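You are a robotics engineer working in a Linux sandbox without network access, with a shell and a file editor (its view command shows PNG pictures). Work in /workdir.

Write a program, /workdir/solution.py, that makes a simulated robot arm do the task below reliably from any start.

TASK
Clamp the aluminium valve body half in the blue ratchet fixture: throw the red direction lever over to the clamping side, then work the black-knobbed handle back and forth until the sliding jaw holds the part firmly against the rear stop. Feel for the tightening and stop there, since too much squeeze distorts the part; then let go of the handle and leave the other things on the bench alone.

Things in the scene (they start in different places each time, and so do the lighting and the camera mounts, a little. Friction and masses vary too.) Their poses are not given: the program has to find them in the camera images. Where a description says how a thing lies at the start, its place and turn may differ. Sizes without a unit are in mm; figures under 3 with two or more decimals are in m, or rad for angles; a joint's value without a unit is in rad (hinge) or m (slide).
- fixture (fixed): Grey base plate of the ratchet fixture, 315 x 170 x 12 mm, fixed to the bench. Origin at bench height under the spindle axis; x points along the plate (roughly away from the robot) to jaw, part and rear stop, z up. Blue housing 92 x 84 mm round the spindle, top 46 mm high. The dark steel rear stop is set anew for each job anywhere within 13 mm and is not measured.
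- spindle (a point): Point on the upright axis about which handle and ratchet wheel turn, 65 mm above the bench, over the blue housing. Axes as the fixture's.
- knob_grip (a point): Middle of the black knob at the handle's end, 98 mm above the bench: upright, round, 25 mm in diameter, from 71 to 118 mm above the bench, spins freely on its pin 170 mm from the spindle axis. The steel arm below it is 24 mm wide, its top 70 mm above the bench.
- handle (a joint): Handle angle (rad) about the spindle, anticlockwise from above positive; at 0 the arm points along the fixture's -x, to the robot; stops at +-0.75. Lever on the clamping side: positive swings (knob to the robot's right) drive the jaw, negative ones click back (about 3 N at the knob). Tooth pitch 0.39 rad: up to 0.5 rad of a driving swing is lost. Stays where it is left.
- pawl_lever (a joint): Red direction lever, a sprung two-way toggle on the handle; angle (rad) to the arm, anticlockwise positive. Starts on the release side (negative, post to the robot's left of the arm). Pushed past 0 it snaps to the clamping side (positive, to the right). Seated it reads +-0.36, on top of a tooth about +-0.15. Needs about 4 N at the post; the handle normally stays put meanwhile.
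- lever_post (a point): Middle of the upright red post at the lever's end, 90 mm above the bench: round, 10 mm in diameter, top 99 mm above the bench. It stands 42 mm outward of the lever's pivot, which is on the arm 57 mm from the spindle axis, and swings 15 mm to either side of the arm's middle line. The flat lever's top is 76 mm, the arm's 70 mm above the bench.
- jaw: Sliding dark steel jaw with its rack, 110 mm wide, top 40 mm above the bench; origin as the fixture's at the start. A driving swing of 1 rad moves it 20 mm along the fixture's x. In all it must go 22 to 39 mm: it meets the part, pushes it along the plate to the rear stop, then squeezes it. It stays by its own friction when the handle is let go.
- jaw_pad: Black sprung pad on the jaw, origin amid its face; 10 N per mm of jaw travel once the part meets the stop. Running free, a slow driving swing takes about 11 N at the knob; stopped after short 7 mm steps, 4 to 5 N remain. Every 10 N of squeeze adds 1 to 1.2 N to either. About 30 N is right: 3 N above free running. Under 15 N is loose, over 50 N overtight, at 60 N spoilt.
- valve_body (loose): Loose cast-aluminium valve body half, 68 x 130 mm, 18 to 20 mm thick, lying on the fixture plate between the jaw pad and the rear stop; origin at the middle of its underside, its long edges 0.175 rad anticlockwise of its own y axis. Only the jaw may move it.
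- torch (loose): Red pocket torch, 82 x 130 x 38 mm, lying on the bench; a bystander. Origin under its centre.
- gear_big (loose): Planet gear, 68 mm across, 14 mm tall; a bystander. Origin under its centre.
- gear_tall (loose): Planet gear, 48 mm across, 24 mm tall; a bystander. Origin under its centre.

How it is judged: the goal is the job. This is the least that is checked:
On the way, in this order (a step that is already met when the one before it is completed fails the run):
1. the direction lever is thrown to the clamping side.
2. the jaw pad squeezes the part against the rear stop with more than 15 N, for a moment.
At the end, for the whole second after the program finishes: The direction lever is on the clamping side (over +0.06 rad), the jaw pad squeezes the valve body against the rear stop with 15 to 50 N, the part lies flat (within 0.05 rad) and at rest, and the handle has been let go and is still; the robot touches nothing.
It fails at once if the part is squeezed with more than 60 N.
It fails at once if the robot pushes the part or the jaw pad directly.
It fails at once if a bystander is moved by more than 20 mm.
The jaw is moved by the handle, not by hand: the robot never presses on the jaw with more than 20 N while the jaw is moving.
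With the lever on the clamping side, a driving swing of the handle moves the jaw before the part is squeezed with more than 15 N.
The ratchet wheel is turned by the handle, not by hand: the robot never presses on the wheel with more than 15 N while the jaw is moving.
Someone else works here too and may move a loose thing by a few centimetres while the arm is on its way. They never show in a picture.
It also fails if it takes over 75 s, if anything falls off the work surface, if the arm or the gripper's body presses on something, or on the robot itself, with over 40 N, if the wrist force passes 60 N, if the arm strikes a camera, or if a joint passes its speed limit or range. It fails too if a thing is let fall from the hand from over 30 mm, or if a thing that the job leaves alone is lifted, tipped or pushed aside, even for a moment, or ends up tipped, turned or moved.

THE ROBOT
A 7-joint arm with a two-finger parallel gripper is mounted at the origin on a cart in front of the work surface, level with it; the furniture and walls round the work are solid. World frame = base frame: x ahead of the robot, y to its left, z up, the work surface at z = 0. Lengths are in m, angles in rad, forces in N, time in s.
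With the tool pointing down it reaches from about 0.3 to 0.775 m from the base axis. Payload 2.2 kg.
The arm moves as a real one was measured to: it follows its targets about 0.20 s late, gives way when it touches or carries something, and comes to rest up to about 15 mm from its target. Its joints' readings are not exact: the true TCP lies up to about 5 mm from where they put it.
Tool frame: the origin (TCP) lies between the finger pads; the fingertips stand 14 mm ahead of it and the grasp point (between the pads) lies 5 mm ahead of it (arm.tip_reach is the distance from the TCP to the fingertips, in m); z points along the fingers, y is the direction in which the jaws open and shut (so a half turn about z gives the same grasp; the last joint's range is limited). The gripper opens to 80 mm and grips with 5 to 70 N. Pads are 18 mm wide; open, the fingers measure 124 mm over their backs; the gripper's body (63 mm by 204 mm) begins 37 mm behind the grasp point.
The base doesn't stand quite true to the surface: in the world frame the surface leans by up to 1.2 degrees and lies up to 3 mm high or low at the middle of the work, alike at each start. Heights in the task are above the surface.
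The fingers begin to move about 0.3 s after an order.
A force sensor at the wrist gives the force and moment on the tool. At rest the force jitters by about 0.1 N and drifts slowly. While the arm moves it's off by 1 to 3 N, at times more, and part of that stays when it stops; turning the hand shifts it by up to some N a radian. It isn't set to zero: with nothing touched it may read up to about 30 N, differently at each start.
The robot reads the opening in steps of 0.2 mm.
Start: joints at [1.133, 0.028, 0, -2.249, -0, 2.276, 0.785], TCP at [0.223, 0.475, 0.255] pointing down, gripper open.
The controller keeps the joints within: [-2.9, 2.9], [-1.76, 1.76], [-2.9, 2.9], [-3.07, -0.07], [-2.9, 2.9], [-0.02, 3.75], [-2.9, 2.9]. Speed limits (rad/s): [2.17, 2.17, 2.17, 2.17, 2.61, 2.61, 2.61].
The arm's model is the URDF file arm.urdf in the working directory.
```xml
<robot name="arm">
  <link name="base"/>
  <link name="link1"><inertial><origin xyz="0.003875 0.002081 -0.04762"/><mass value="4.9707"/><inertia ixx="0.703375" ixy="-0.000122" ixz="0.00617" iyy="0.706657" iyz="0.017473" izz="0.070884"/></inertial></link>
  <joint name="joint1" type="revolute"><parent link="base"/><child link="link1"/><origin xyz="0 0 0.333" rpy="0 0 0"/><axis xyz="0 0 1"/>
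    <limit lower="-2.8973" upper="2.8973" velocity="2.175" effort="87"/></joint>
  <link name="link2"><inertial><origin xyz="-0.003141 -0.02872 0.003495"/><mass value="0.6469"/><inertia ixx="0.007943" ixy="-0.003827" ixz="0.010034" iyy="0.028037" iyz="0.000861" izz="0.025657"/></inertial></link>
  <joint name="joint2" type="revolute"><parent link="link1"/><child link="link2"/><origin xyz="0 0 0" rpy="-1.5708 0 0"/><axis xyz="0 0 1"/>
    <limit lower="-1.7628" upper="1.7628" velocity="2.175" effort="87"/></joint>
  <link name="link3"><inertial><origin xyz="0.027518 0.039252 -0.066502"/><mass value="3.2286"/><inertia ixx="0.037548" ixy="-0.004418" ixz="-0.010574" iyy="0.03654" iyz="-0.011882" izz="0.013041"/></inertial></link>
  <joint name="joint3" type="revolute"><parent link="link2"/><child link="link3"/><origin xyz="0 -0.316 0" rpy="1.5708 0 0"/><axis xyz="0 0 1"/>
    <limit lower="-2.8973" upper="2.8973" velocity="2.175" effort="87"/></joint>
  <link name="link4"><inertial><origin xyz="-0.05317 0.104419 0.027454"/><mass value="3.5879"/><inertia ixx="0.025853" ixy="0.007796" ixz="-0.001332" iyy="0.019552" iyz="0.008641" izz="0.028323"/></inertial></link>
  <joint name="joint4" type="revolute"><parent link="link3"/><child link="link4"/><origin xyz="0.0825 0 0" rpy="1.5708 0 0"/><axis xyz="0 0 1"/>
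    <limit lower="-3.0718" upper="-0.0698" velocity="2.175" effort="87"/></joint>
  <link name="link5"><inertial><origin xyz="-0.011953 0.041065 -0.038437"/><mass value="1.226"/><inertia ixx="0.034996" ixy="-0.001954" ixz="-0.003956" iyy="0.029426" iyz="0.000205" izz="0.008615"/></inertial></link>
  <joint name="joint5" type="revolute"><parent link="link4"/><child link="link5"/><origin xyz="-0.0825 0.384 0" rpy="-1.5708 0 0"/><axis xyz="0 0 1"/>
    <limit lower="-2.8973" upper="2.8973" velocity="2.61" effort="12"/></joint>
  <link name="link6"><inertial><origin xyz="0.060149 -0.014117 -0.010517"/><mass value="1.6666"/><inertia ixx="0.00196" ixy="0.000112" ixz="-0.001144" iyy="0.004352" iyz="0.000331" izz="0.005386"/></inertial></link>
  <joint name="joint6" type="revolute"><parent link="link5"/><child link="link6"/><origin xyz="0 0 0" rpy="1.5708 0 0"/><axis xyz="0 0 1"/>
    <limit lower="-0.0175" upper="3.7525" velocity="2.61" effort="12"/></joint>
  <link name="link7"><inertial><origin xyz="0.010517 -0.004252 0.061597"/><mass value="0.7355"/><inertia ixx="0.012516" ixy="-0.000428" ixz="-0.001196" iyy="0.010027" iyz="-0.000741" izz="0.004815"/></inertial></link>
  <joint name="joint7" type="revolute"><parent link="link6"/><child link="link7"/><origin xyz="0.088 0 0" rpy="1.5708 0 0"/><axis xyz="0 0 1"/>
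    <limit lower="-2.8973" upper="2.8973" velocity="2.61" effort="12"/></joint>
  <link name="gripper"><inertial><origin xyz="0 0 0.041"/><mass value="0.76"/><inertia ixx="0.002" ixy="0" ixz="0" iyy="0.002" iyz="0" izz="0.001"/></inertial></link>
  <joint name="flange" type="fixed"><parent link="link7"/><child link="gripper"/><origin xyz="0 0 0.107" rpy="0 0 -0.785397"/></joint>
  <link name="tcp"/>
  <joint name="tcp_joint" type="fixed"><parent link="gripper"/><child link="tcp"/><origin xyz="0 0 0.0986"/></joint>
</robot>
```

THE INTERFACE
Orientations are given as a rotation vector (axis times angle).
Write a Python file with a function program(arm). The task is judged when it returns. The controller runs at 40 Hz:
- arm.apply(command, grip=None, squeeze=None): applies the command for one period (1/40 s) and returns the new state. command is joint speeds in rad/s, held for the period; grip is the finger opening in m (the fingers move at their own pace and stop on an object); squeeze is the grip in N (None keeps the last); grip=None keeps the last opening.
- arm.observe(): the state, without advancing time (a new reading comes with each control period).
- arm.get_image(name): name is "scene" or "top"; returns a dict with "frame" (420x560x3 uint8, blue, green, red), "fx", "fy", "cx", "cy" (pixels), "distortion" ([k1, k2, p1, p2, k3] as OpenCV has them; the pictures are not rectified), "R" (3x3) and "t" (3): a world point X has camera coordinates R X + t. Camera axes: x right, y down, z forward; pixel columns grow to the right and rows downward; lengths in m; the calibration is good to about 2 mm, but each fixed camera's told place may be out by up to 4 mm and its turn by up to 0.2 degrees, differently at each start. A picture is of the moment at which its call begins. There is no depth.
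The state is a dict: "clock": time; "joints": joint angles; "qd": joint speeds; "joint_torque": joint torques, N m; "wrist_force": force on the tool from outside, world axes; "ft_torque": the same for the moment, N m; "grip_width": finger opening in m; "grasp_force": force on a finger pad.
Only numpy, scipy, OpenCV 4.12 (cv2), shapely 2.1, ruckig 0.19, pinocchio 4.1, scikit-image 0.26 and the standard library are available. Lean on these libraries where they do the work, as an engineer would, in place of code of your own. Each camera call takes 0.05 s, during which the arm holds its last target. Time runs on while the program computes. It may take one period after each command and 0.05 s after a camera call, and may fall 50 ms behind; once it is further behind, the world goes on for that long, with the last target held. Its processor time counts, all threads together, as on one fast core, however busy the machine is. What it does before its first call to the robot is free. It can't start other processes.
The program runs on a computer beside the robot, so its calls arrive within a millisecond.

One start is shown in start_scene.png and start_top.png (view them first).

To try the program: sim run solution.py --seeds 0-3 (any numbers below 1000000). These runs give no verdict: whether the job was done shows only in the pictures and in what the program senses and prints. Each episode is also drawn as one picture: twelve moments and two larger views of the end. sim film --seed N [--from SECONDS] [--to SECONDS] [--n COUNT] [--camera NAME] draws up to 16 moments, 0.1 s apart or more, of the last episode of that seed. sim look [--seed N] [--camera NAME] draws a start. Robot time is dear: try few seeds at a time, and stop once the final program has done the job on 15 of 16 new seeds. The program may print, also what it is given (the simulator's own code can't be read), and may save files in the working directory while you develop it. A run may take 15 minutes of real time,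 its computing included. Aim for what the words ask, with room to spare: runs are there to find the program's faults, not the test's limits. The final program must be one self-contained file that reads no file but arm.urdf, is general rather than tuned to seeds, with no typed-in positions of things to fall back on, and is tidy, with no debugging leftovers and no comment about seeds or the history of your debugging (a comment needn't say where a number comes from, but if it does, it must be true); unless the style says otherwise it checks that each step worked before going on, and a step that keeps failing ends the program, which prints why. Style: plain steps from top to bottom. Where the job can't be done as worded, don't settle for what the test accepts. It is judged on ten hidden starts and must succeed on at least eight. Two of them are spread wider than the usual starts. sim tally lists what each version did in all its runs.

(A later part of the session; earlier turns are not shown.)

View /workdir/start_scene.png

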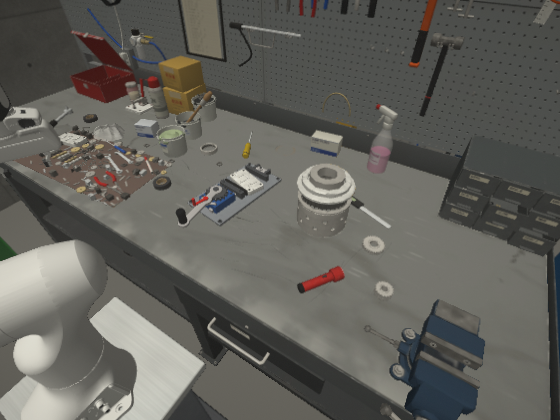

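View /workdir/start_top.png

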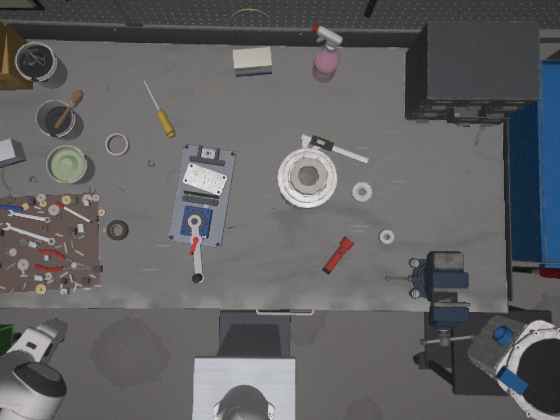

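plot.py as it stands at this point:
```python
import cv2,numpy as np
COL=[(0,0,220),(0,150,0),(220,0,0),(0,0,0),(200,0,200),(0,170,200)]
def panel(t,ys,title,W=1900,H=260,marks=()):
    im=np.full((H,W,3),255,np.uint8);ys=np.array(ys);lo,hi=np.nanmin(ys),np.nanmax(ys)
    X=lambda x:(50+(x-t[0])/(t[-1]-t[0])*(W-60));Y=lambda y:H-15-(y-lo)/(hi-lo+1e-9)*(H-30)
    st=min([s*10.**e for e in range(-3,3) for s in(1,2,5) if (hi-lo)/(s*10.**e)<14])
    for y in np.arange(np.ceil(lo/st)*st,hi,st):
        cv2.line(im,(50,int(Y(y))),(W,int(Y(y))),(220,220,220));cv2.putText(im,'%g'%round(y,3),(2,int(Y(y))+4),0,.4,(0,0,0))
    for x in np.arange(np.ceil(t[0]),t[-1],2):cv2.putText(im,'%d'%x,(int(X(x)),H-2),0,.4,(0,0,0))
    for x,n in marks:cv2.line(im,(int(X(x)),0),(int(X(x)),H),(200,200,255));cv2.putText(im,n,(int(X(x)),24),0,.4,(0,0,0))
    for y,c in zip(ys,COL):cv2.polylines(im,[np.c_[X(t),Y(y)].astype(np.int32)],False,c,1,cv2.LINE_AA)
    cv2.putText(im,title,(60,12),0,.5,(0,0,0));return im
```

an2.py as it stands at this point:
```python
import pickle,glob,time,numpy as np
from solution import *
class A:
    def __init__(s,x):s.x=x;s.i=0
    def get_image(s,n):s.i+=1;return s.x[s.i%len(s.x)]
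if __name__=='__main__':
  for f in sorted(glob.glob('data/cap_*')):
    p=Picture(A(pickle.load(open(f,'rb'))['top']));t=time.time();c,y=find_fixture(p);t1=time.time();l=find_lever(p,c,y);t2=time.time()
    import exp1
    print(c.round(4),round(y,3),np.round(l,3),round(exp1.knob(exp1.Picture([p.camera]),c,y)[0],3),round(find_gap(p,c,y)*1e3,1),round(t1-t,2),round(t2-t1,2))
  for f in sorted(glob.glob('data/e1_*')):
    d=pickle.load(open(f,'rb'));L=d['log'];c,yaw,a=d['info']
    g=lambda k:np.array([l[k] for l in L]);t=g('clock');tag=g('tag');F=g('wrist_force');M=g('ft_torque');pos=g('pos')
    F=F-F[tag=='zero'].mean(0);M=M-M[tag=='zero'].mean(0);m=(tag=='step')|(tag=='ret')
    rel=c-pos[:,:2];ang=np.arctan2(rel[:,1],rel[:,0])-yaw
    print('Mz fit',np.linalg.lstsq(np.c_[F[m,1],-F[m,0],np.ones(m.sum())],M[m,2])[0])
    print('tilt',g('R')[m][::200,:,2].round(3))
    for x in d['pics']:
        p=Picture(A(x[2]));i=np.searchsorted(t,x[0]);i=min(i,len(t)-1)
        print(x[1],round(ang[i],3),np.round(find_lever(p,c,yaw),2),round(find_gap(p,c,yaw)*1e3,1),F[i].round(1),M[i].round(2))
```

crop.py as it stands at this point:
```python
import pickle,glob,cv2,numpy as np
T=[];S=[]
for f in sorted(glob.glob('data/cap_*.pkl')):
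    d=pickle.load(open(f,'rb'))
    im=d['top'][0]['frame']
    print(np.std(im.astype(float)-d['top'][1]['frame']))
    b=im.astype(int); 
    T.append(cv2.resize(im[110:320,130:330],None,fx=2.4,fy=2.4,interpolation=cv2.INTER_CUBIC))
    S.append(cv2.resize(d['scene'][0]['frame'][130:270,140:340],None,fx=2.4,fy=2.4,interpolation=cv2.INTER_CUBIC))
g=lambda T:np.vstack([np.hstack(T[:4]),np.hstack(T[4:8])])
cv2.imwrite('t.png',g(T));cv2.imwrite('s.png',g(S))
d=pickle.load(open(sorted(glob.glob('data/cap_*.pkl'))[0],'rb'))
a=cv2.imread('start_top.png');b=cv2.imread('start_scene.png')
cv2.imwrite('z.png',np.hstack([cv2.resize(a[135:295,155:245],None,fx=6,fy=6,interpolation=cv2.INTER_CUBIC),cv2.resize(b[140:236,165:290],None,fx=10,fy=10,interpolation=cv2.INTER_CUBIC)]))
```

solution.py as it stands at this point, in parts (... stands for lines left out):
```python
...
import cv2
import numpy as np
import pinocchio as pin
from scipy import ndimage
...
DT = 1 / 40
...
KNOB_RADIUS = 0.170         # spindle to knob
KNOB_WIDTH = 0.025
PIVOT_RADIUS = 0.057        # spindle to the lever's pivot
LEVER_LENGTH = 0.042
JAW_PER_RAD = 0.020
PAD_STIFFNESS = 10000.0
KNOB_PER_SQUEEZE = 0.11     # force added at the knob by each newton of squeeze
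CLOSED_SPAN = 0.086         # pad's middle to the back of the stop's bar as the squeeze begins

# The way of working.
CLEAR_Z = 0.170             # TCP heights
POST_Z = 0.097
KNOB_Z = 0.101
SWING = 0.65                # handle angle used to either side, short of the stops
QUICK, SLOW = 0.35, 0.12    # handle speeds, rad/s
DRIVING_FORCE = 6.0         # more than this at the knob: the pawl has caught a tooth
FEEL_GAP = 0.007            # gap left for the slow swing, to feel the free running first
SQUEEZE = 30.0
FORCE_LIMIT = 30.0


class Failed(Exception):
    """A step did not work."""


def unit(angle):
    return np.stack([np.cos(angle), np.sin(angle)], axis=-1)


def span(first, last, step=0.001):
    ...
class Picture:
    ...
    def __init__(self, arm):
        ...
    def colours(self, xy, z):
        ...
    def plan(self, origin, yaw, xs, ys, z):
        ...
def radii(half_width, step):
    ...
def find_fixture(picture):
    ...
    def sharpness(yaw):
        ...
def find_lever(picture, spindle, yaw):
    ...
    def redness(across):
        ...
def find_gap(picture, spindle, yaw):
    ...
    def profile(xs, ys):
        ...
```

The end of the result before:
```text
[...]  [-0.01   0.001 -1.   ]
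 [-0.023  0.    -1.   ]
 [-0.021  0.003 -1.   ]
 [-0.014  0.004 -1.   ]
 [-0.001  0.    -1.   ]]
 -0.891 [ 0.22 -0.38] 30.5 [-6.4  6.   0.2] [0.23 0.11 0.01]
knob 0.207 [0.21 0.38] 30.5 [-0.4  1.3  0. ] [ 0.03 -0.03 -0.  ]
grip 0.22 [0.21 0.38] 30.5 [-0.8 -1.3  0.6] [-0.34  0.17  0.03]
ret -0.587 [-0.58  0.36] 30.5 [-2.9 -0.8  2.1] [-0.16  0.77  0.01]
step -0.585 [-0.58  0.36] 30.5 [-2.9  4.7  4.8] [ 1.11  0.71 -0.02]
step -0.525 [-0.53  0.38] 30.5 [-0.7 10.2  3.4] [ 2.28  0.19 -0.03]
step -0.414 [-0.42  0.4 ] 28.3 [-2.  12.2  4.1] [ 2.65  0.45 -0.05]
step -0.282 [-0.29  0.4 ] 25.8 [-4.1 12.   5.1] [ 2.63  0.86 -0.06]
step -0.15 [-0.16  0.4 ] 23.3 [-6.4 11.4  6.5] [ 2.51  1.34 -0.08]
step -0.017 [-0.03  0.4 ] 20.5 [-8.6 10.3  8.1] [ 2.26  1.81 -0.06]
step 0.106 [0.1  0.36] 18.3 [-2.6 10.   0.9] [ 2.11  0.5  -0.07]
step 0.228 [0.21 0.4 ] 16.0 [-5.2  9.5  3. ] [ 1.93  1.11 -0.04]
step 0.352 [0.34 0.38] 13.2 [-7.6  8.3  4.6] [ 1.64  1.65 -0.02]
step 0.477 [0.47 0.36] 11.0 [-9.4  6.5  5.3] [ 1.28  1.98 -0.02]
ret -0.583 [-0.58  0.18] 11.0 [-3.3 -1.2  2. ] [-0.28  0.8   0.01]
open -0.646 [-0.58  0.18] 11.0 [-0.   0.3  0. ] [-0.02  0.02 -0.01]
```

```bash
cd /workdir; cat >> solution.py <<'E'


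# ---------------------------------------------------------------- moving

class Hand:
    """The gripper, pointing down. A pose is (x, y, z, turn about the vertical)."""

    JOINTS = [0, 1, 3, 4, 5, 6]     # the third joint stays at zero
    TOP_SPEED = 1.6

    def __init__(self, arm):
        self.model = pin.buildModelFromUrdf("arm.urdf")
        self.data = self.model.createData()
        self.tcp = self.model.getFrameId("tcp")
        self.arm = arm
        self.state = arm.observe()
        self.joint_target = np.array(self.state["joints"])
        start = self.placement(self.joint_target)
        self.target = np.r_[start.translation, np.arctan2(start.rotation[1, 0], start.rotation[0, 0])]
        self.zero = np.array(self.state["wrist_force"])
        self.grip = self.state["grip_width"]

    def placement(self, joints):
        return pin.updateFramePlacement(self.model, self.kinematics(joints), self.tcp)

    def kinematics(self, joints):
        pin.forwardKinematics(self.model, self.data, np.asarray(joints))
        return self.data

    @property
    def position(self):
        return self.placement(self.state["joints"]).translation.copy()

    @property
    def force(self):
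        return self.state["wrist_force"] - self.zero

    def step(self, target):
        """Send the arm to a nearby pose for one period."""
        self.target = np.array(target)
        c, s = unit(target[3])
        rotation = np.array([[c, s, 0], [s, -c, 0], [0, 0, -1]])
        joints = self.joint_target.copy()
        for _ in range(2):
            now = self.placement(joints)
            error = np.r_[target[:3] - now.translation, pin.log3(rotation @ now.rotation.T)]
            jacobian = pin.computeFrameJacobian(self.model, self.data, joints, self.tcp,
                                                pin.LOCAL_WORLD_ALIGNED)
            joints[self.JOINTS] += np.linalg.solve(jacobian[:, self.JOINTS], error)
        speeds = (joints - self.joint_target) / DT
        speeds /= max(1.0, np.abs(speeds).max() / self.TOP_SPEED)
        self.joint_target += speeds * DT
        self.state = self.arm.apply(speeds, grip=self.grip, squeeze=40)

    def wait(self, seconds):
        for _ in range(round(seconds / DT)):
            self.step(self.target)

    def tare(self):
        readings = []
        for _ in range(12):
            self.step(self.target)
            readings.append(self.state["wrist_force"])
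        self.zero = np.mean(readings, axis=0)

    def move(self, target, seconds, limit=np.inf):
        """A smooth straight move. False if it was cut short by a force over the limit."""
        start = self.target
        for u in np.linspace(0, 1, round(seconds / DT) + 1)[1:]:
            self.step(start + (target - start) * u ** 3 * (10 - 15 * u + 6 * u * u))
            if np.linalg.norm(self.force) > limit:
                return False
        return True

    def reach(self, pose, seconds, limit):
        """Move, then take up what the soft arm falls short by. False if something is in the way."""
        target = pose
        for _ in range(4):
            if not (self.move(target, seconds, limit) and self.move(target, 0.35, limit)):
                return False
            error = pose[:3] - self.position
            if np.linalg.norm(error) < 0.0015:
                break
            target, seconds = target + np.r_[error, 0], 0.2
        return True

    def rise(self):
        self.move(np.r_[self.target[:2], max(CLEAR_Z, self.target[2]), self.target[3]], 0.8)

    def travel(self, pose, seconds):
        """A move above everything on the fixture."""
        if not (self.move(pose, seconds, FORCE_LIMIT) and self.move(pose, 0.4, FORCE_LIMIT)):
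            raise Failed("the hand met something on its way")


class Crank:
    """The handle with its knob in the hand. The knob spins, so the hand need not turn."""

    YIELD = 0.001           # m/s per N with which the hand gives way across the swing
    ACCELERATION = 2.0

    def __init__(self, hand, yaw, handle):
        self.hand, self.yaw = hand, yaw
        self.centre = hand.position[:2] + KNOB_RADIUS * unit(yaw + handle)
        self.aim = self.angle_of(hand.target)
        self.radius = np.linalg.norm(self.centre - hand.target[:2])
        self.height = hand.target[2]
        self.speed = 0.0
        self.angle, self.effort = handle, 0.0   # effort: force on the knob, in the driving sense

    def angle_of(self, point):
        x, y = self.centre - point[:2]
        return np.arctan2(y, x) - self.yaw

    def step(self, speed):
        hand = self.hand
        self.speed += np.clip(speed - self.speed, -self.ACCELERATION * DT, self.ACCELERATION * DT)
        self.aim += self.speed * DT
        self.radius -= self.YIELD * DT * hand.force[:2] @ unit(self.yaw + self.angle)
        self.height += self.YIELD * DT * hand.force[2]
        place = self.centre - self.radius * unit(self.yaw + self.aim)
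        hand.step(np.r_[place, self.height, hand.target[3]])
        self.angle = self.angle_of(hand.position)
        self.effort += 0.5 * (hand.force[:2] @ unit(self.yaw + self.angle + np.pi / 2) - self.effort)

    def check(self):
        if np.linalg.norm(self.hand.force) > FORCE_LIMIT:
            raise Failed("the handle is stuck")
        if abs(self.hand.state["grip_width"] - KNOB_WIDTH) > 0.005:
            raise Failed("the knob slipped out of the hand")
        if self.hand.state["clock"] > TIME_LIMIT:
            raise Failed("time ran out")

    def rest(self, seconds):
        for _ in range(round(seconds / DT)):
            self.step(0.0)

    def click_back(self):
        while self.angle > -SWING + 0.04:
            self.step(-np.clip(2.0 * (self.angle + SWING), 0.15, 0.55))
            self.check()
        self.rest(0.3)

    def drive(self, speed, travel):
        """Swing until the squeeze is felt, the jaw has gone `travel` or the swing ends.

        Returns the squeeze felt.
        """
        caught, trace, squeeze = None, [], 0.0
        while squeeze < SQUEEZE and self.angle < SWING - LAG * speed:
            self.step(QUICK if caught is None else speed)
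            self.check()
            if self.effort < DRIVING_FORCE:
                caught, trace = None, []
            elif caught is None:
                caught = self.angle
            elif (self.angle - caught + LAG * speed) * JAW_PER_RAD > travel:
                break
            elif self.angle > caught + 0.05:
                trace.append((self.angle, self.effort))
                squeeze = felt_squeeze(*np.transpose(trace))
        self.ease_off()
        return squeeze

    def ease_off(self):
        """Take the load off the knob, so that the handle stands still."""
        self.speed = 0.0
        for _ in range(round(2.0 / DT)):
            if self.effort < 2.0:
                break
            self.step(-min(0.3, 0.035 * self.effort))
        self.rest(0.2)


def felt_squeeze(angles, efforts):
    """The squeeze at the end of a trace of knob force: level while running free, then rising."""
    onsets = span(angles[0] + 0.05, angles[-1], 0.002)
    if len(onsets) == 0:
        return 0.0
    squeezes = PAD_STIFFNESS * JAW_PER_RAD * np.maximum(angles - onsets[:, None], 0)
    return squeezes[np.var(efforts - KNOB_PER_SQUEEZE * squeezes, axis=1).argmin(), -1]


# ---------------------------------------------------------------- the job

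def stand_back_and_look(arm, hand, spindle, yaw, handle):
    """Lift the hand out of the camera's way and take a picture."""
    hand.rise()
    knob = spindle - KNOB_RADIUS * unit(yaw + handle)
    hand.travel(np.r_[knob - 0.05 * unit(np.arctan2(knob[1], knob[0])), CLEAR_Z, yaw], 1.0)
    return Picture(arm)


def throw_lever(arm, hand, spindle, yaw, handle):
    """Push the post to the right with the shut fingers. Returns the handle's angle after it."""
    hand.grip = 0.0
    for shift in (0.0, 0.008, -0.008):
        outward, right = -unit(yaw + handle), -unit(yaw + handle + np.pi / 2)
        middle = spindle + (PIVOT_RADIUS + LEVER_LENGTH - 0.001 + shift) * outward
        beside = middle - 0.048 * right
        above = np.r_[beside, CLEAR_Z, yaw + handle]
        hand.travel(above, 1.0 + 4.0 * np.linalg.norm(above[:3] - hand.position))
        hand.tare()
        if hand.reach(np.r_[beside, POST_Z, yaw + handle], 1.2, limit=10.0):
            push = np.r_[0.025 * DT * right, 0, 0]
            for _ in range(round(3.5 / DT)):
                hand.step(hand.target + push)
                if (hand.position[:2] - middle) @ right > -0.006 or np.linalg.norm(hand.force) > 15:
                    break
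            hand.move(hand.target - np.r_[0.025 * right, 0, 0], 0.6)
        handle, lever = find_lever(stand_back_and_look(arm, hand, spindle, yaw, handle), spindle, yaw)
        print(f"lever at {lever:+.2f} rad")
        if lever > LEVER_THROWN:
            return handle
    raise Failed("the lever would not go over to the clamping side")


def take_knob(hand, spindle, yaw, handle):
    knob = spindle - KNOB_RADIUS * unit(yaw + handle)
    for shift in (0.0, 0.008, -0.008):
        place = knob + shift * unit(yaw)
        hand.grip = 0.070
        hand.travel(np.r_[place, CLEAR_Z, yaw], 1.0)
        hand.tare()
        if hand.reach(np.r_[place, KNOB_Z, yaw], 1.2, limit=10.0):
            hand.tare()
            hand.grip = 0.0
            hand.wait(1.3)
            if abs(hand.state["grip_width"] - KNOB_WIDTH) < 0.0015:
                return Crank(hand, yaw, handle)
        let_go(hand)
        hand.rise()
    raise Failed("the fingers would not shut on the knob")


def let_go(hand):
    hand.grip = 0.070
    hand.wait(1.0)


def clamp(arm, crank, spindle, yaw):
    """Ratchet up to the stop, then feel for the squeeze in one slow swing."""
    crank.click_back()
    gap = find_gap(Picture(arm), spindle, yaw)
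    while gap > FEEL_GAP + 0.002:
        print(f"{gap * 1000:.1f} mm to go")
        if crank.drive(QUICK, gap - FEEL_GAP) >= SQUEEZE:
            raise Failed("the jaw tightened before it had closed the gap")
        crank.click_back()
        before, gap = gap, find_gap(Picture(arm), spindle, yaw)
        if gap > before - 0.0005:
            raise Failed("a driving swing did not move the jaw")
    print(f"{gap * 1000:.1f} mm to go, feeling for the squeeze")
    squeeze = crank.drive(SLOW, gap + 0.005)
    print(f"felt a squeeze of {squeeze:.0f} N")
    if squeeze < 20.0:
        raise Failed("no firm squeeze was felt where the jaw should meet the part")


def program(arm):
    hand = Hand(arm)
    crank = None
    try:
        picture = Picture(arm)
        spindle, yaw = find_fixture(picture)
        handle, _ = find_lever(picture, spindle, yaw)

        handle = throw_lever(arm, hand, spindle, yaw, handle)
        crank = take_knob(hand, spindle, yaw, handle)
        clamp(arm, crank, spindle, yaw)
        let_go(hand)

        picture = stand_back_and_look(arm, hand, spindle, yaw, crank.angle)
        _, lever = find_lever(picture, spindle, yaw)
        gap = find_gap(picture, spindle, yaw)
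        if lever < LEVER_THROWN or abs(gap) > 0.003:
            raise Failed(f"at the end the lever is at {lever:+.2f} rad and the gap {gap * 1000:.1f} mm")
        print("clamped")
    except Failed as reason:
        print(f"stopped: {reason}")
        if crank is not None:
            crank.ease_off()
            let_go(hand)
        hand.rise()
        hand.wait(0.4)
E
python - <<'E'
s=open('solution.py').read()
s=s.replace("FORCE_LIMIT = 30.0\n","FORCE_LIMIT = 30.0\nLEVER_THROWN = 0.08\nLAG = 0.2                   # s by which the arm follows its targets\nTIME_LIMIT = 68.0\n")
open('solution.py','w').write(s)
E
cat > tail.py <<'E'


import pickle as _pk, time as _t
_program = program
class _Spy:
    def __init__(s,arm): s.arm=arm; s.log=[]; s.pics=[]; s.tip_reach=arm.tip_reach
    def observe(s): return s.arm.observe()
    def apply(s,*a,**k):
        st=s.arm.apply(*a,**k); h=_G.get('hand'); c=_G.get('crank')
        s.log.append(dict(st,zero=h.zero,target=h.target,pos=h.placement(st['joints']).translation.copy(),angle=c.angle if c else np.nan,effort=c.effort if c else np.nan,speed=c.speed if c else np.nan)); return st
    def get_image(s,n):
        x=s.arm.get_image(n); s.pics.append((s.arm.observe()['clock'],x)); return x
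_G={}
def _hook(cls,key):
    f=cls.__init__
    def g(self,*a): f(self,*a); _G[key]=self
    cls.__init__=g
_hook(Hand,'hand'); _hook(Crank,'crank')
def program(arm):
    s=_Spy(arm)
    try: _program(s)
    finally:
        n='data/r_%d.pkl'%_t.time_ns(); print(n)
        c=_G.get('crank')
        _pk.dump(dict(log=s.log,pics=s.pics,scene=arm.get_image('scene'),centre=c.centre if c else None),open(n,'wb'))
E
cat > an3.py <<'E'
import pickle,glob,sys
from plot import *
from solution import *
from an2 import A
P=[];I=[]
for f in sorted(glob.glob('data/r_*'))[-int(sys.argv[1]):]:
    d=pickle.load(open(f,'rb'));L=d['log']
    g=lambda k:np.array([l[k] for l in L]);t=g('clock');F=g('wrist_force')-g('zero');pos=g('pos')
    pics=[Picture(A([d['pics'][i][1],d['pics'][i+1][1]])) for i in range(0,len(d['pics']),2)]
    c,yaw=find_fixture(pics[0]);gaps=[round(find_gap(p,c,yaw)*1e3,1) for p in pics]
    rel=c-pos[:,:2];ang=np.arctan2(rel[:,1],rel[:,0]);o=-unit(ang);tt=-unit(ang+np.pi/2)
    a=g('angle');e=g('effort');sp=g('speed')
    P.append(panel(t,[-(F[:,:2]*tt).sum(1),(F[:,:2]*o).sum(1),F[:,2],np.nan_to_num(a)*10],f[-12:]+' F tan rad z, angle*10',H=int(sys.argv[2]) if len(sys.argv)>2 else 300))
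    I.append(pics[-1].plan(c,yaw,span(-.2,.25)[::-1],span(-.11,.11)[::-1],.04))
    idx=np.where(abs(sp-SLOW)<1e-6)[0]; out=''
    if len(idx):
        i1=idx[-1];i0=i1
        while e[i0]>DRIVING_FORCE:i0-=1
        k=np.arange(i0,i1+2);k=k[a[k]>a[i0]+.05]
        best=min((np.linalg.lstsq(np.c_[np.ones(len(k)),np.maximum(a[k]-o_,0)],e[k])[1].sum(),o_) for o_ in np.arange(a[k[0]]+.02,a[k[-1]]-.02,.002))[1]
        co=np.linalg.lstsq(np.c_[np.ones(len(k)),np.maximum(a[k]-best,0)],e[k])[0]
        amax=np.nanmax(a[i1:i1+40])
        out='free %.1f slope %.1f onset travel %.1f sq_angle %.0f sq_force %.0f amax %.2f'%(co[0],co[1],(best-a[i0])*20,(amax-best)*200,(e[i1-2:i1+4].mean()-co[0])/.11,amax)
    hl=find_lever(pics[-1],c,yaw)
    print(f[-12:],c.round(3),round(yaw,2),'T%.0f'%t[-1],gaps,out,'end',np.round(hl,2),'range %.2f %.2f'%(np.nanmin(a),np.nanmax(a)))
cv2.imwrite('p.png',np.vstack(P));cv2.imwrite('t.png',np.hstack(I).clip(0,255).astype(np.uint8))
E
cat solution.py tail.py > dbg.py; sim run dbg.py --seeds 2-5; python an3.py 4
```

View /workdir/p.png

View /workdir/t.png

```text
seed 2: ran (38.36 s, 0.26 s of it while the program computed)
  peaks (forces smoothed over 0.04 s; joint_speed as a share of its limit): {'wrist_N': 13.97, 'joint_speed': 0.34}
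  printed:
    lever at +0.26 rad
    26.3 mm to go
    7.7 mm to go, feeling for the squeeze
    felt a squeeze of 30 N
    clamped
    data/r_1799217996179534919.pkl
seed 3: ran (38.28 s, 0.28 s of it while the program computed)
  peaks (forces smoothed over 0.04 s; joint_speed as a share of its limit): {'wrist_N': 13.89, 'joint_speed': 0.32}
  printed:
    lever at +0.14 rad
    25.5 mm to go
    7.5 mm to go, feeling for the squeeze
    felt a squeeze of 30 N
    clamped
    data/r_1799217994114409931.pkl
seed 4: ran (43.57 s, 0.27 s of it while the program computed)
  peaks (forces smoothed over 0.04 s; joint_speed as a share of its limit): {'wrist_N': 13.87, 'joint_speed': 0.34}
  printed:
    lever at +0.20 rad
    34.0 mm to go
    11.2 mm to go
    7.0 mm to go, feeling for the squeeze
    felt a squeeze of 30 N
    clamped
    data/r_1799217998891293238.pkl
seed 5: ran (39.05 s, 0.28 s of it while the program computed)
  peaks (forces smoothed over 0.04 s; joint_speed as a share of its limit): {'wrist_N': 13.87, 'joint_speed': 0.34}
  printed:
    lever at +0.36 rad
    27.8 mm to go
    7.5 mm to go, feeling for the squeeze
    felt a squeeze of 30 N
    clamped
    data/r_1799217994495807554.pkl
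seed 2 drawn, picture: /workdir/pics/film_14_2.png
seed 3 drawn, picture: /workdir/pics/film_14_3.png
seed 4 drawn, picture: /workdir/pics/film_14_4.png
seed 5 drawn, picture: /workdir/pics/film_14_5.png
4 run
14409931.pkl [0.61 0.08] 0.06 T37 [np.float64(25.5), np.float64(25.5), np.float64(25.5), np.float64(7.5), np.float64(2.0)] free 10.6 slope 20.0 onset travel 6.6 sq_angle 35 sq_force 28 amax 0.07 end [0.07 0.38] range -0.66 0.36
95807554.pkl [0.625 0.103] -0.3 T38 [np.float64(27.5), np.float64(27.5), np.float64(27.8), np.float64(7.5), np.float64(2.0)] free 10.5 slope 22.5 onset travel 6.8 sq_angle 33 sq_force 29 amax 0.20 end [0.18 0.36] range -0.67 0.49
79534919.pkl [0.613 0.141] 0.02 T37 [np.float64(26.3), np.float64(26.3), np.float64(26.3), np.float64(7.7), np.float64(2.0)] free 10.3 slope 23.9 onset travel 7.1 sq_angle 32 sq_force 29 amax 0.13 end [0.11 0.36] range -0.66 0.41
91293238.pkl [0.632 0.025] 0.11 T42 [np.float64(34.0), np.float64(34.0), np.float64(34.0), np.float64(11.2), np.float64(7.0), np.float64(1.7)] free 10.4 slope 21.7 onset travel 6.0 sq_angle 33 sq_force 29 amax 0.13 end [0.09 0.38] range -0.65 0.65
```

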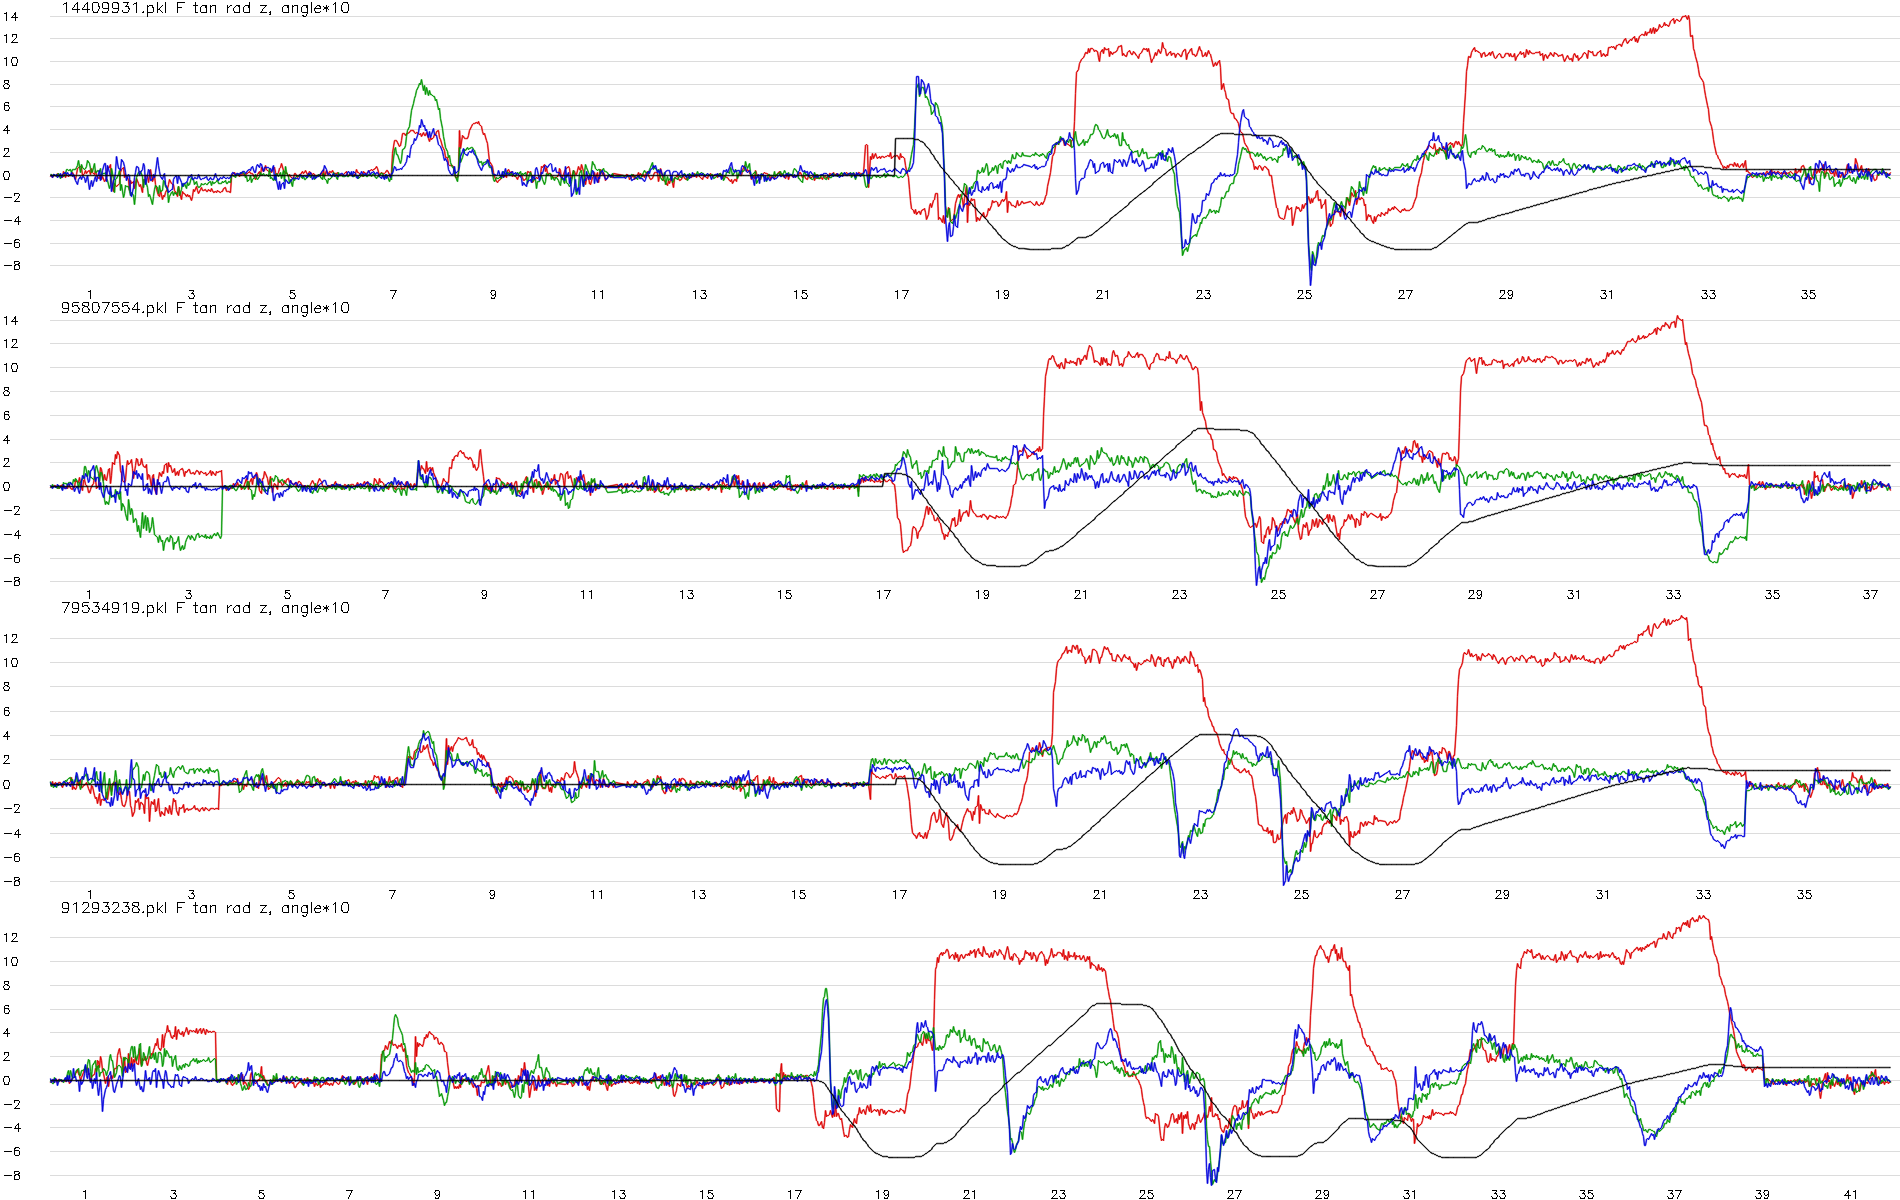

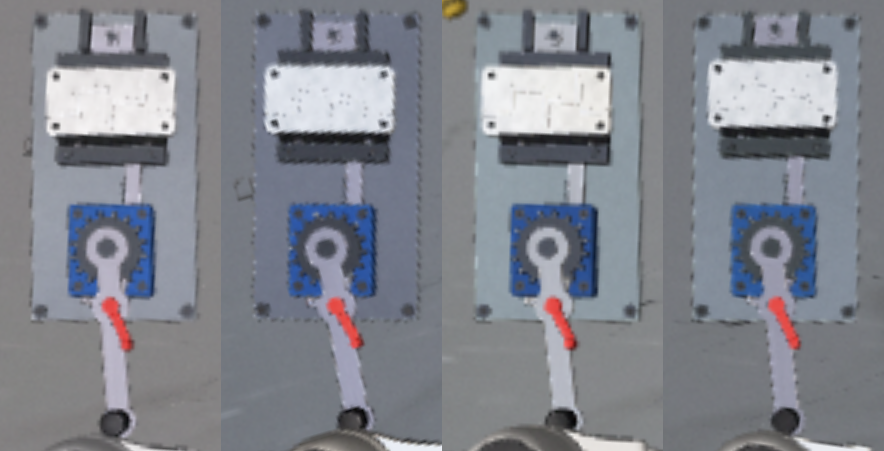

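```bash
cd /workdir; cat > an4.py <<'E'
import pickle,glob,sys
from solution import *
from an2 import A
from plot import *
P=[]
for f in sorted(glob.glob('data/r_*'))[-int(sys.argv[1]):]:
    d=pickle.load(open(f,'rb'));L=d['log']
    pics=[Picture(A([d['pics'][i][1],d['pics'][i+1][1]])) for i in range(0,len(d['pics']),2)]
    c,yaw=find_fixture(pics[0]);o=[]
    for p in pics:
        xs=span(.05,.10,.0001);pr=p.plan(c,yaw,xs,np.r_[span(-.05,.0,.001),span(.04,.05)],.012).mean((1,2))
        g=ndimage.gaussian_filter1d(pr,12,order=1)
        i=np.argmax(g<0.35*g.min());i=i+g[i:i+50].argmin()
        o.append(xs[i]*1e3)
    print(f[-12:],'jaw travel seen',np.round(np.array(o)-o[0],1),'gap0',round(find_gap(pics[0],c,yaw)*1e3,1),[np.round(find_lever(p,c,yaw),2).tolist() for p in pics[:2]])
    g=lambda k:np.array([l[k] for l in L]);t=g('clock');F=g('wrist_force')-g('zero');pos=g('pos')
    h=find_lever(pics[0],c,yaw)[0];r=-unit(yaw+h+np.pi/2);ou=-unit(yaw+h);m=(t>6)&(t<10)
    P.append(panel(t[m],[-F[m,:2]@r,F[m,:2]@ou,(pos[m,:2]-c)@r*200],'push',W=900))
cv2.imwrite('p.png',np.vstack(P))
V=[]
for f in sorted(glob.glob('data/cap_*'))[:4]:
  d=pickle.load(open(f,'rb'))
  V.append(np.hstack([Picture(A(d[n])).plan(np.zeros(2),0,span(.5,.8)[::-1],span(-.3,0)[::-1],z) for z in (.11,.14,.17) for n in ('top','scene')]))
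cv2.imwrite('t.png',np.vstack(V).astype(np.uint8))
E
python an4.py 4
```

View /workdir/p.png

View /workdir/t.png

```text
14409931.pkl jaw travel seen [ 0.   0.  -0.1 18.7 28.5] gap0 25.5 [[0.19, -0.38], [0.32, 0.14]]
95807554.pkl jaw travel seen [ 0.   0.1  0.  20.8 30.6] gap0 27.5 [[0.04, -0.14], [0.11, 0.36]]
79534919.pkl jaw travel seen [ 0.   0.   0.  19.4 29.3] gap0 26.3 [[-0.06, -0.3], [0.05, 0.26]]
91293238.pkl jaw travel seen [ 0.   0.   0.  24.  28.4 37. ] gap0 34.0 [[-0.08, -0.28], [0.0, 0.2]]
```

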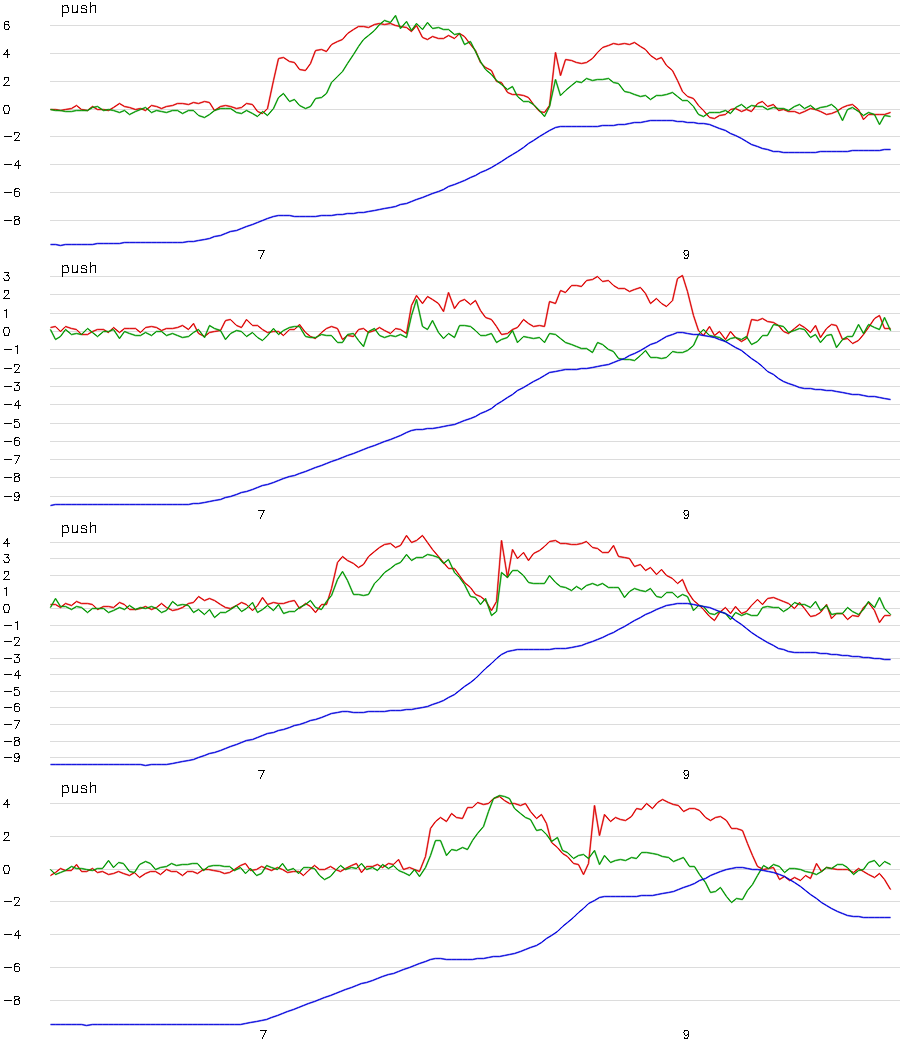

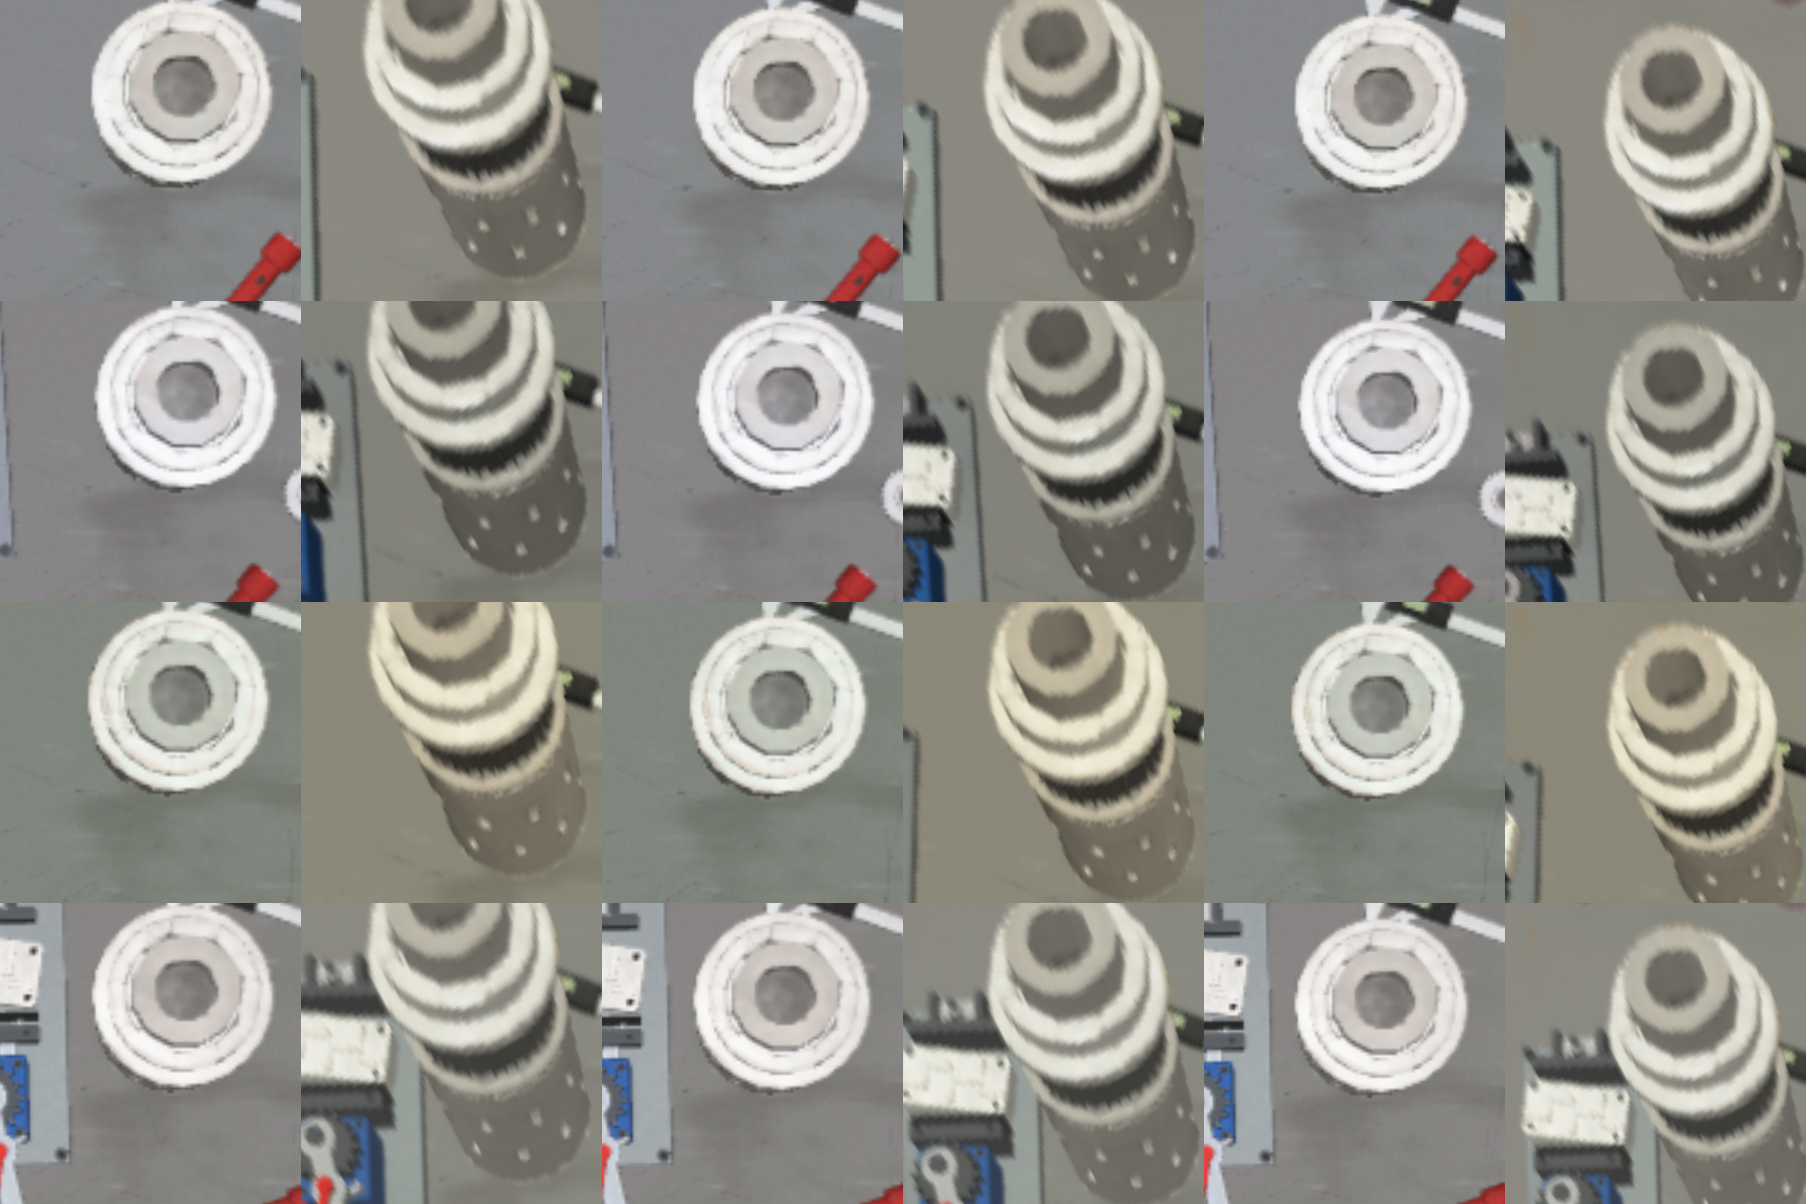

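```bash
cd /workdir; python - <<'E'
s=open('solution.py').read()
def R(a,b):
    global s
    assert s.count(a)==1,a
    s=s.replace(a,b)
R("CLOSED_SPAN = 0.086 ","CLOSED_SPAN = 0.0868")
R("""        return pin.updateFramePlacement(self.model, self.kinematics(joints), self.tcp)

    def kinematics(self, joints):
        pin.forwardKinematics(self.model, self.data, np.asarray(joints))
        return self.data
""","""        pin.forwardKinematics(self.model, self.data, np.asarray(joints))
        return pin.updateFramePlacement(self.model, self.data, self.tcp).copy()
""")
R('''translation.copy()''','translation')
R("""FORCE_LIMIT = 30.0
LEVER_THROWN = 0.08
LAG = 0.2                   # s by which the arm follows its targets
TIME_LIMIT = 68.0
""","""LEVER_THROWN = 0.08
MAX_TURN = 0.1              # turned further, the hand's wide body nears the things to the right
LAG = 0.2                   # s by which the arm follows its targets
FORCE_LIMIT = 30.0
TIME_LIMIT = 68.0
""")
R("""    for shift in (0.0, 0.008, -0.008):
        outward, right = -unit(yaw + handle), -unit(yaw + handle + np.pi / 2)
""","""    # Each try: a shift along the arm, and where the push ends, from the arm's middle line.
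    for shift, end in ((0.0, -0.009), (0.008, 0.003), (-0.008, 0.003)):
        outward, right = -unit(yaw + handle), -unit(yaw + handle + np.pi / 2)
        turn = min(yaw + handle, MAX_TURN)
""")
R("0.048 * right","0.054 * right")
R("np.r_[beside, CLEAR_Z, yaw + handle]","np.r_[beside, CLEAR_Z, turn]")
R("np.r_[beside, POST_Z, yaw + handle]","np.r_[beside, POST_Z, turn]")
R("range(round(3.5 / DT))","range(round(4.0 / DT))")
R("@ right > -0.006","@ right > end")
R("""    hand.travel(np.r_[knob - 0.05 * unit(np.arctan2(knob[1], knob[0])), CLEAR_Z, yaw], 1.0)
""","""    place = knob - 0.05 * knob / np.linalg.norm(knob)
    hand.travel(np.r_[place, CLEAR_Z, min(yaw, MAX_TURN)], 1.0)
""")
R("""def take_knob(hand, spindle, yaw, handle):
    knob = spindle - KNOB_RADIUS * unit(yaw + handle)
""",'''def take_knob(hand, spindle, yaw, handle):
    """Grip the knob from above; the fingers' opening tells whether it sits between the pads."""
    knob = spindle - KNOB_RADIUS * unit(yaw + handle)
    turn = min(yaw, MAX_TURN)
''')
R("shift * unit(yaw)","shift * unit(turn)")
R("np.r_[place, CLEAR_Z, yaw]","np.r_[place, CLEAR_Z, turn]")
R("np.r_[place, KNOB_Z, yaw]","np.r_[place, KNOB_Z, turn]")
R("gap + 0.005","gap + 0.0045")
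open('solution.py','w').write(s)
E
cat > survey.py <<'E'
import pickle
def program(arm):
    p=Picture(arm); c,y=find_fixture(p); h,l=find_lever(p,c,y)
    print('SV',c.round(3),'yaw %.2f handle %.2f sum %.2f lever %.2f gap %.1f'%(y,h,y+h,l,find_gap(p,c,y)*1e3), 'light',p.frame[120:300,120:400].mean((0,1)).round())
E
cat solution.py survey.py > sv.py; sim run sv.py --seeds 100-131 | grep -E "SV|Error|Failed|ran" | sed 's/ran.*//' | paste - -
```

```text
seed 100: 	    SV [0.595 0.178] yaw -0.18 handle 0.05 sum -0.13 lever -0.14 gap 30.7 light [145. 137. 134.]
seed 101: 	    SV [0.596 0.113] yaw -0.11 handle -0.20 sum -0.31 lever -0.36 gap 26.5 light [138. 133. 132.]
seed 102: 	    SV [0.59  0.082] yaw 0.22 handle 0.15 sum 0.37 lever -0.18 gap 35.7 light [139. 139. 139.]
seed 103: 	    SV [0.594 0.079] yaw 0.14 handle -0.07 sum 0.07 lever -0.28 gap 31.5 light [130. 127. 127.]
seed 104: 	    SV [0.627 0.111] yaw -0.18 handle 0.15 sum -0.03 lever -0.18 gap 30.0 light [144. 145. 145.]
seed 105: 	    SV [0.616 0.158] yaw -0.23 handle -0.20 sum -0.43 lever -0.22 gap 29.5 light [141. 136. 135.]
seed 106: 	    SV [0.629 0.035] yaw 0.44 handle -0.25 sum 0.19 lever -0.18 gap 26.2 light [148. 141. 139.]
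seed 107: 	    SV [0.612 0.075] yaw 0.45 handle -0.32 sum 0.13 lever -0.16 gap 25.9 light [140. 135. 133.]
seed 108: 	    SV [0.656 0.042] yaw 0.10 handle -0.08 sum 0.02 lever -0.34 gap 27.7 light [130. 127. 123.]
seed 109: 	    SV [0.622 0.037] yaw -0.20 handle 0.08 sum -0.12 lever -0.16 gap 29.5 light [131. 126. 125.]
seed 110: 	    SV [0.623 0.072] yaw 0.26 handle -0.32 sum -0.06 lever -0.14 gap 23.2 light [117. 121. 123.]
seed 111: 	    SV [0.59  0.127] yaw -0.21 handle -0.30 sum -0.51 lever -0.14 gap 24.4 light [115. 119. 116.]
seed 112: 	    SV [0.607 0.141] yaw 0.19 handle 0.28 sum 0.47 lever -0.36 gap 33.7 light [128. 121. 121.]
seed 113: 	    SV [0.591 0.117] yaw 0.03 handle -0.17 sum -0.14 lever -0.36 gap 20.9 light [129. 125. 126.]
seed 114: 	    SV [0.623 0.086] yaw 0.04 handle 0.02 sum 0.06 lever -0.20 gap 33.0 light [138. 132. 129.]
seed 115: 	    SV [0.594 0.098] yaw -0.07 handle -0.22 sum -0.29 lever -0.20 gap 33.2 light [123. 118. 118.]
seed 116: 	    SV [0.583 0.092] yaw 0.29 handle 0.26 sum 0.55 lever -0.36 gap 25.7 light [140. 135. 132.]
seed 117: 	    SV [0.576 0.157] yaw -0.23 handle -0.35 sum -0.58 lever -0.14 gap 23.4 light [141. 142. 141.]
seed 118: 	    SV [0.566 0.222] yaw -0.08 handle 0.09 sum 0.01 lever -0.14 gap 26.7 light [141. 137. 136.]
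seed 119: 	    SV [0.662 0.118] yaw -0.36 handle -0.20 sum -0.56 lever -0.22 gap 29.2 light [136. 131. 131.]
seed 120: 	    SV [0.611 0.139] yaw 0.26 handle -0.12 sum 0.14 lever -0.38 gap 34.7 light [137. 132. 132.]
seed 121: 	    SV [0.641 0.132] yaw -0.32 handle 0.26 sum -0.06 lever -0.38 gap 24.7 light [133. 132. 132.]
seed 122: 	    SV [0.631 0.042] yaw -0.07 handle 0.07 sum 0.00 lever -0.18 gap 33.5 light [152. 145. 142.]
seed 123: 	    SV [0.633 0.162] yaw -0.38 handle -0.30 sum -0.68 lever -0.14 gap 28.0 light [140. 141. 142.]
seed 124: 	    SV [0.636 0.204] yaw -0.22 handle 0.30 sum 0.08 lever -0.34 gap 27.2 light [145. 144. 141.]
seed 125: 	    SV [0.6   0.168] yaw 0.24 handle -0.21 sum 0.03 lever -0.36 gap 26.7 light [147. 139. 136.]
seed 126: 	    SV [0.582 0.142] yaw -0.20 handle -0.27 sum -0.47 lever -0.14 gap 28.2 light [139. 134. 132.]
seed 127: 	    SV [0.604 0.096] yaw 0.09 handle 0.25 sum 0.34 lever -0.34 gap 25.2 light [140. 136. 135.]
seed 128: 	    SV [0.599 0.11 ] yaw 0.10 handle 0.19 sum 0.29 lever -0.38 gap 29.5 light [144. 144. 144.]
seed 129: 	    SV [0.547 0.147] yaw 0.07 handle -0.31 sum -0.24 lever -0.14 gap 33.2 light [125. 121. 120.]
seed 130: 	    SV [0.615 0.071] yaw 0.16 handle 0.11 sum 0.27 lever -0.16 gap 31.5 light [136. 132. 132.]
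seed 131: 	    SV [0.587 0.136] yaw 0.16 handle -0.11 sum 0.05 lever -0.36 gap 29.2 light [132. 126. 124.]
```

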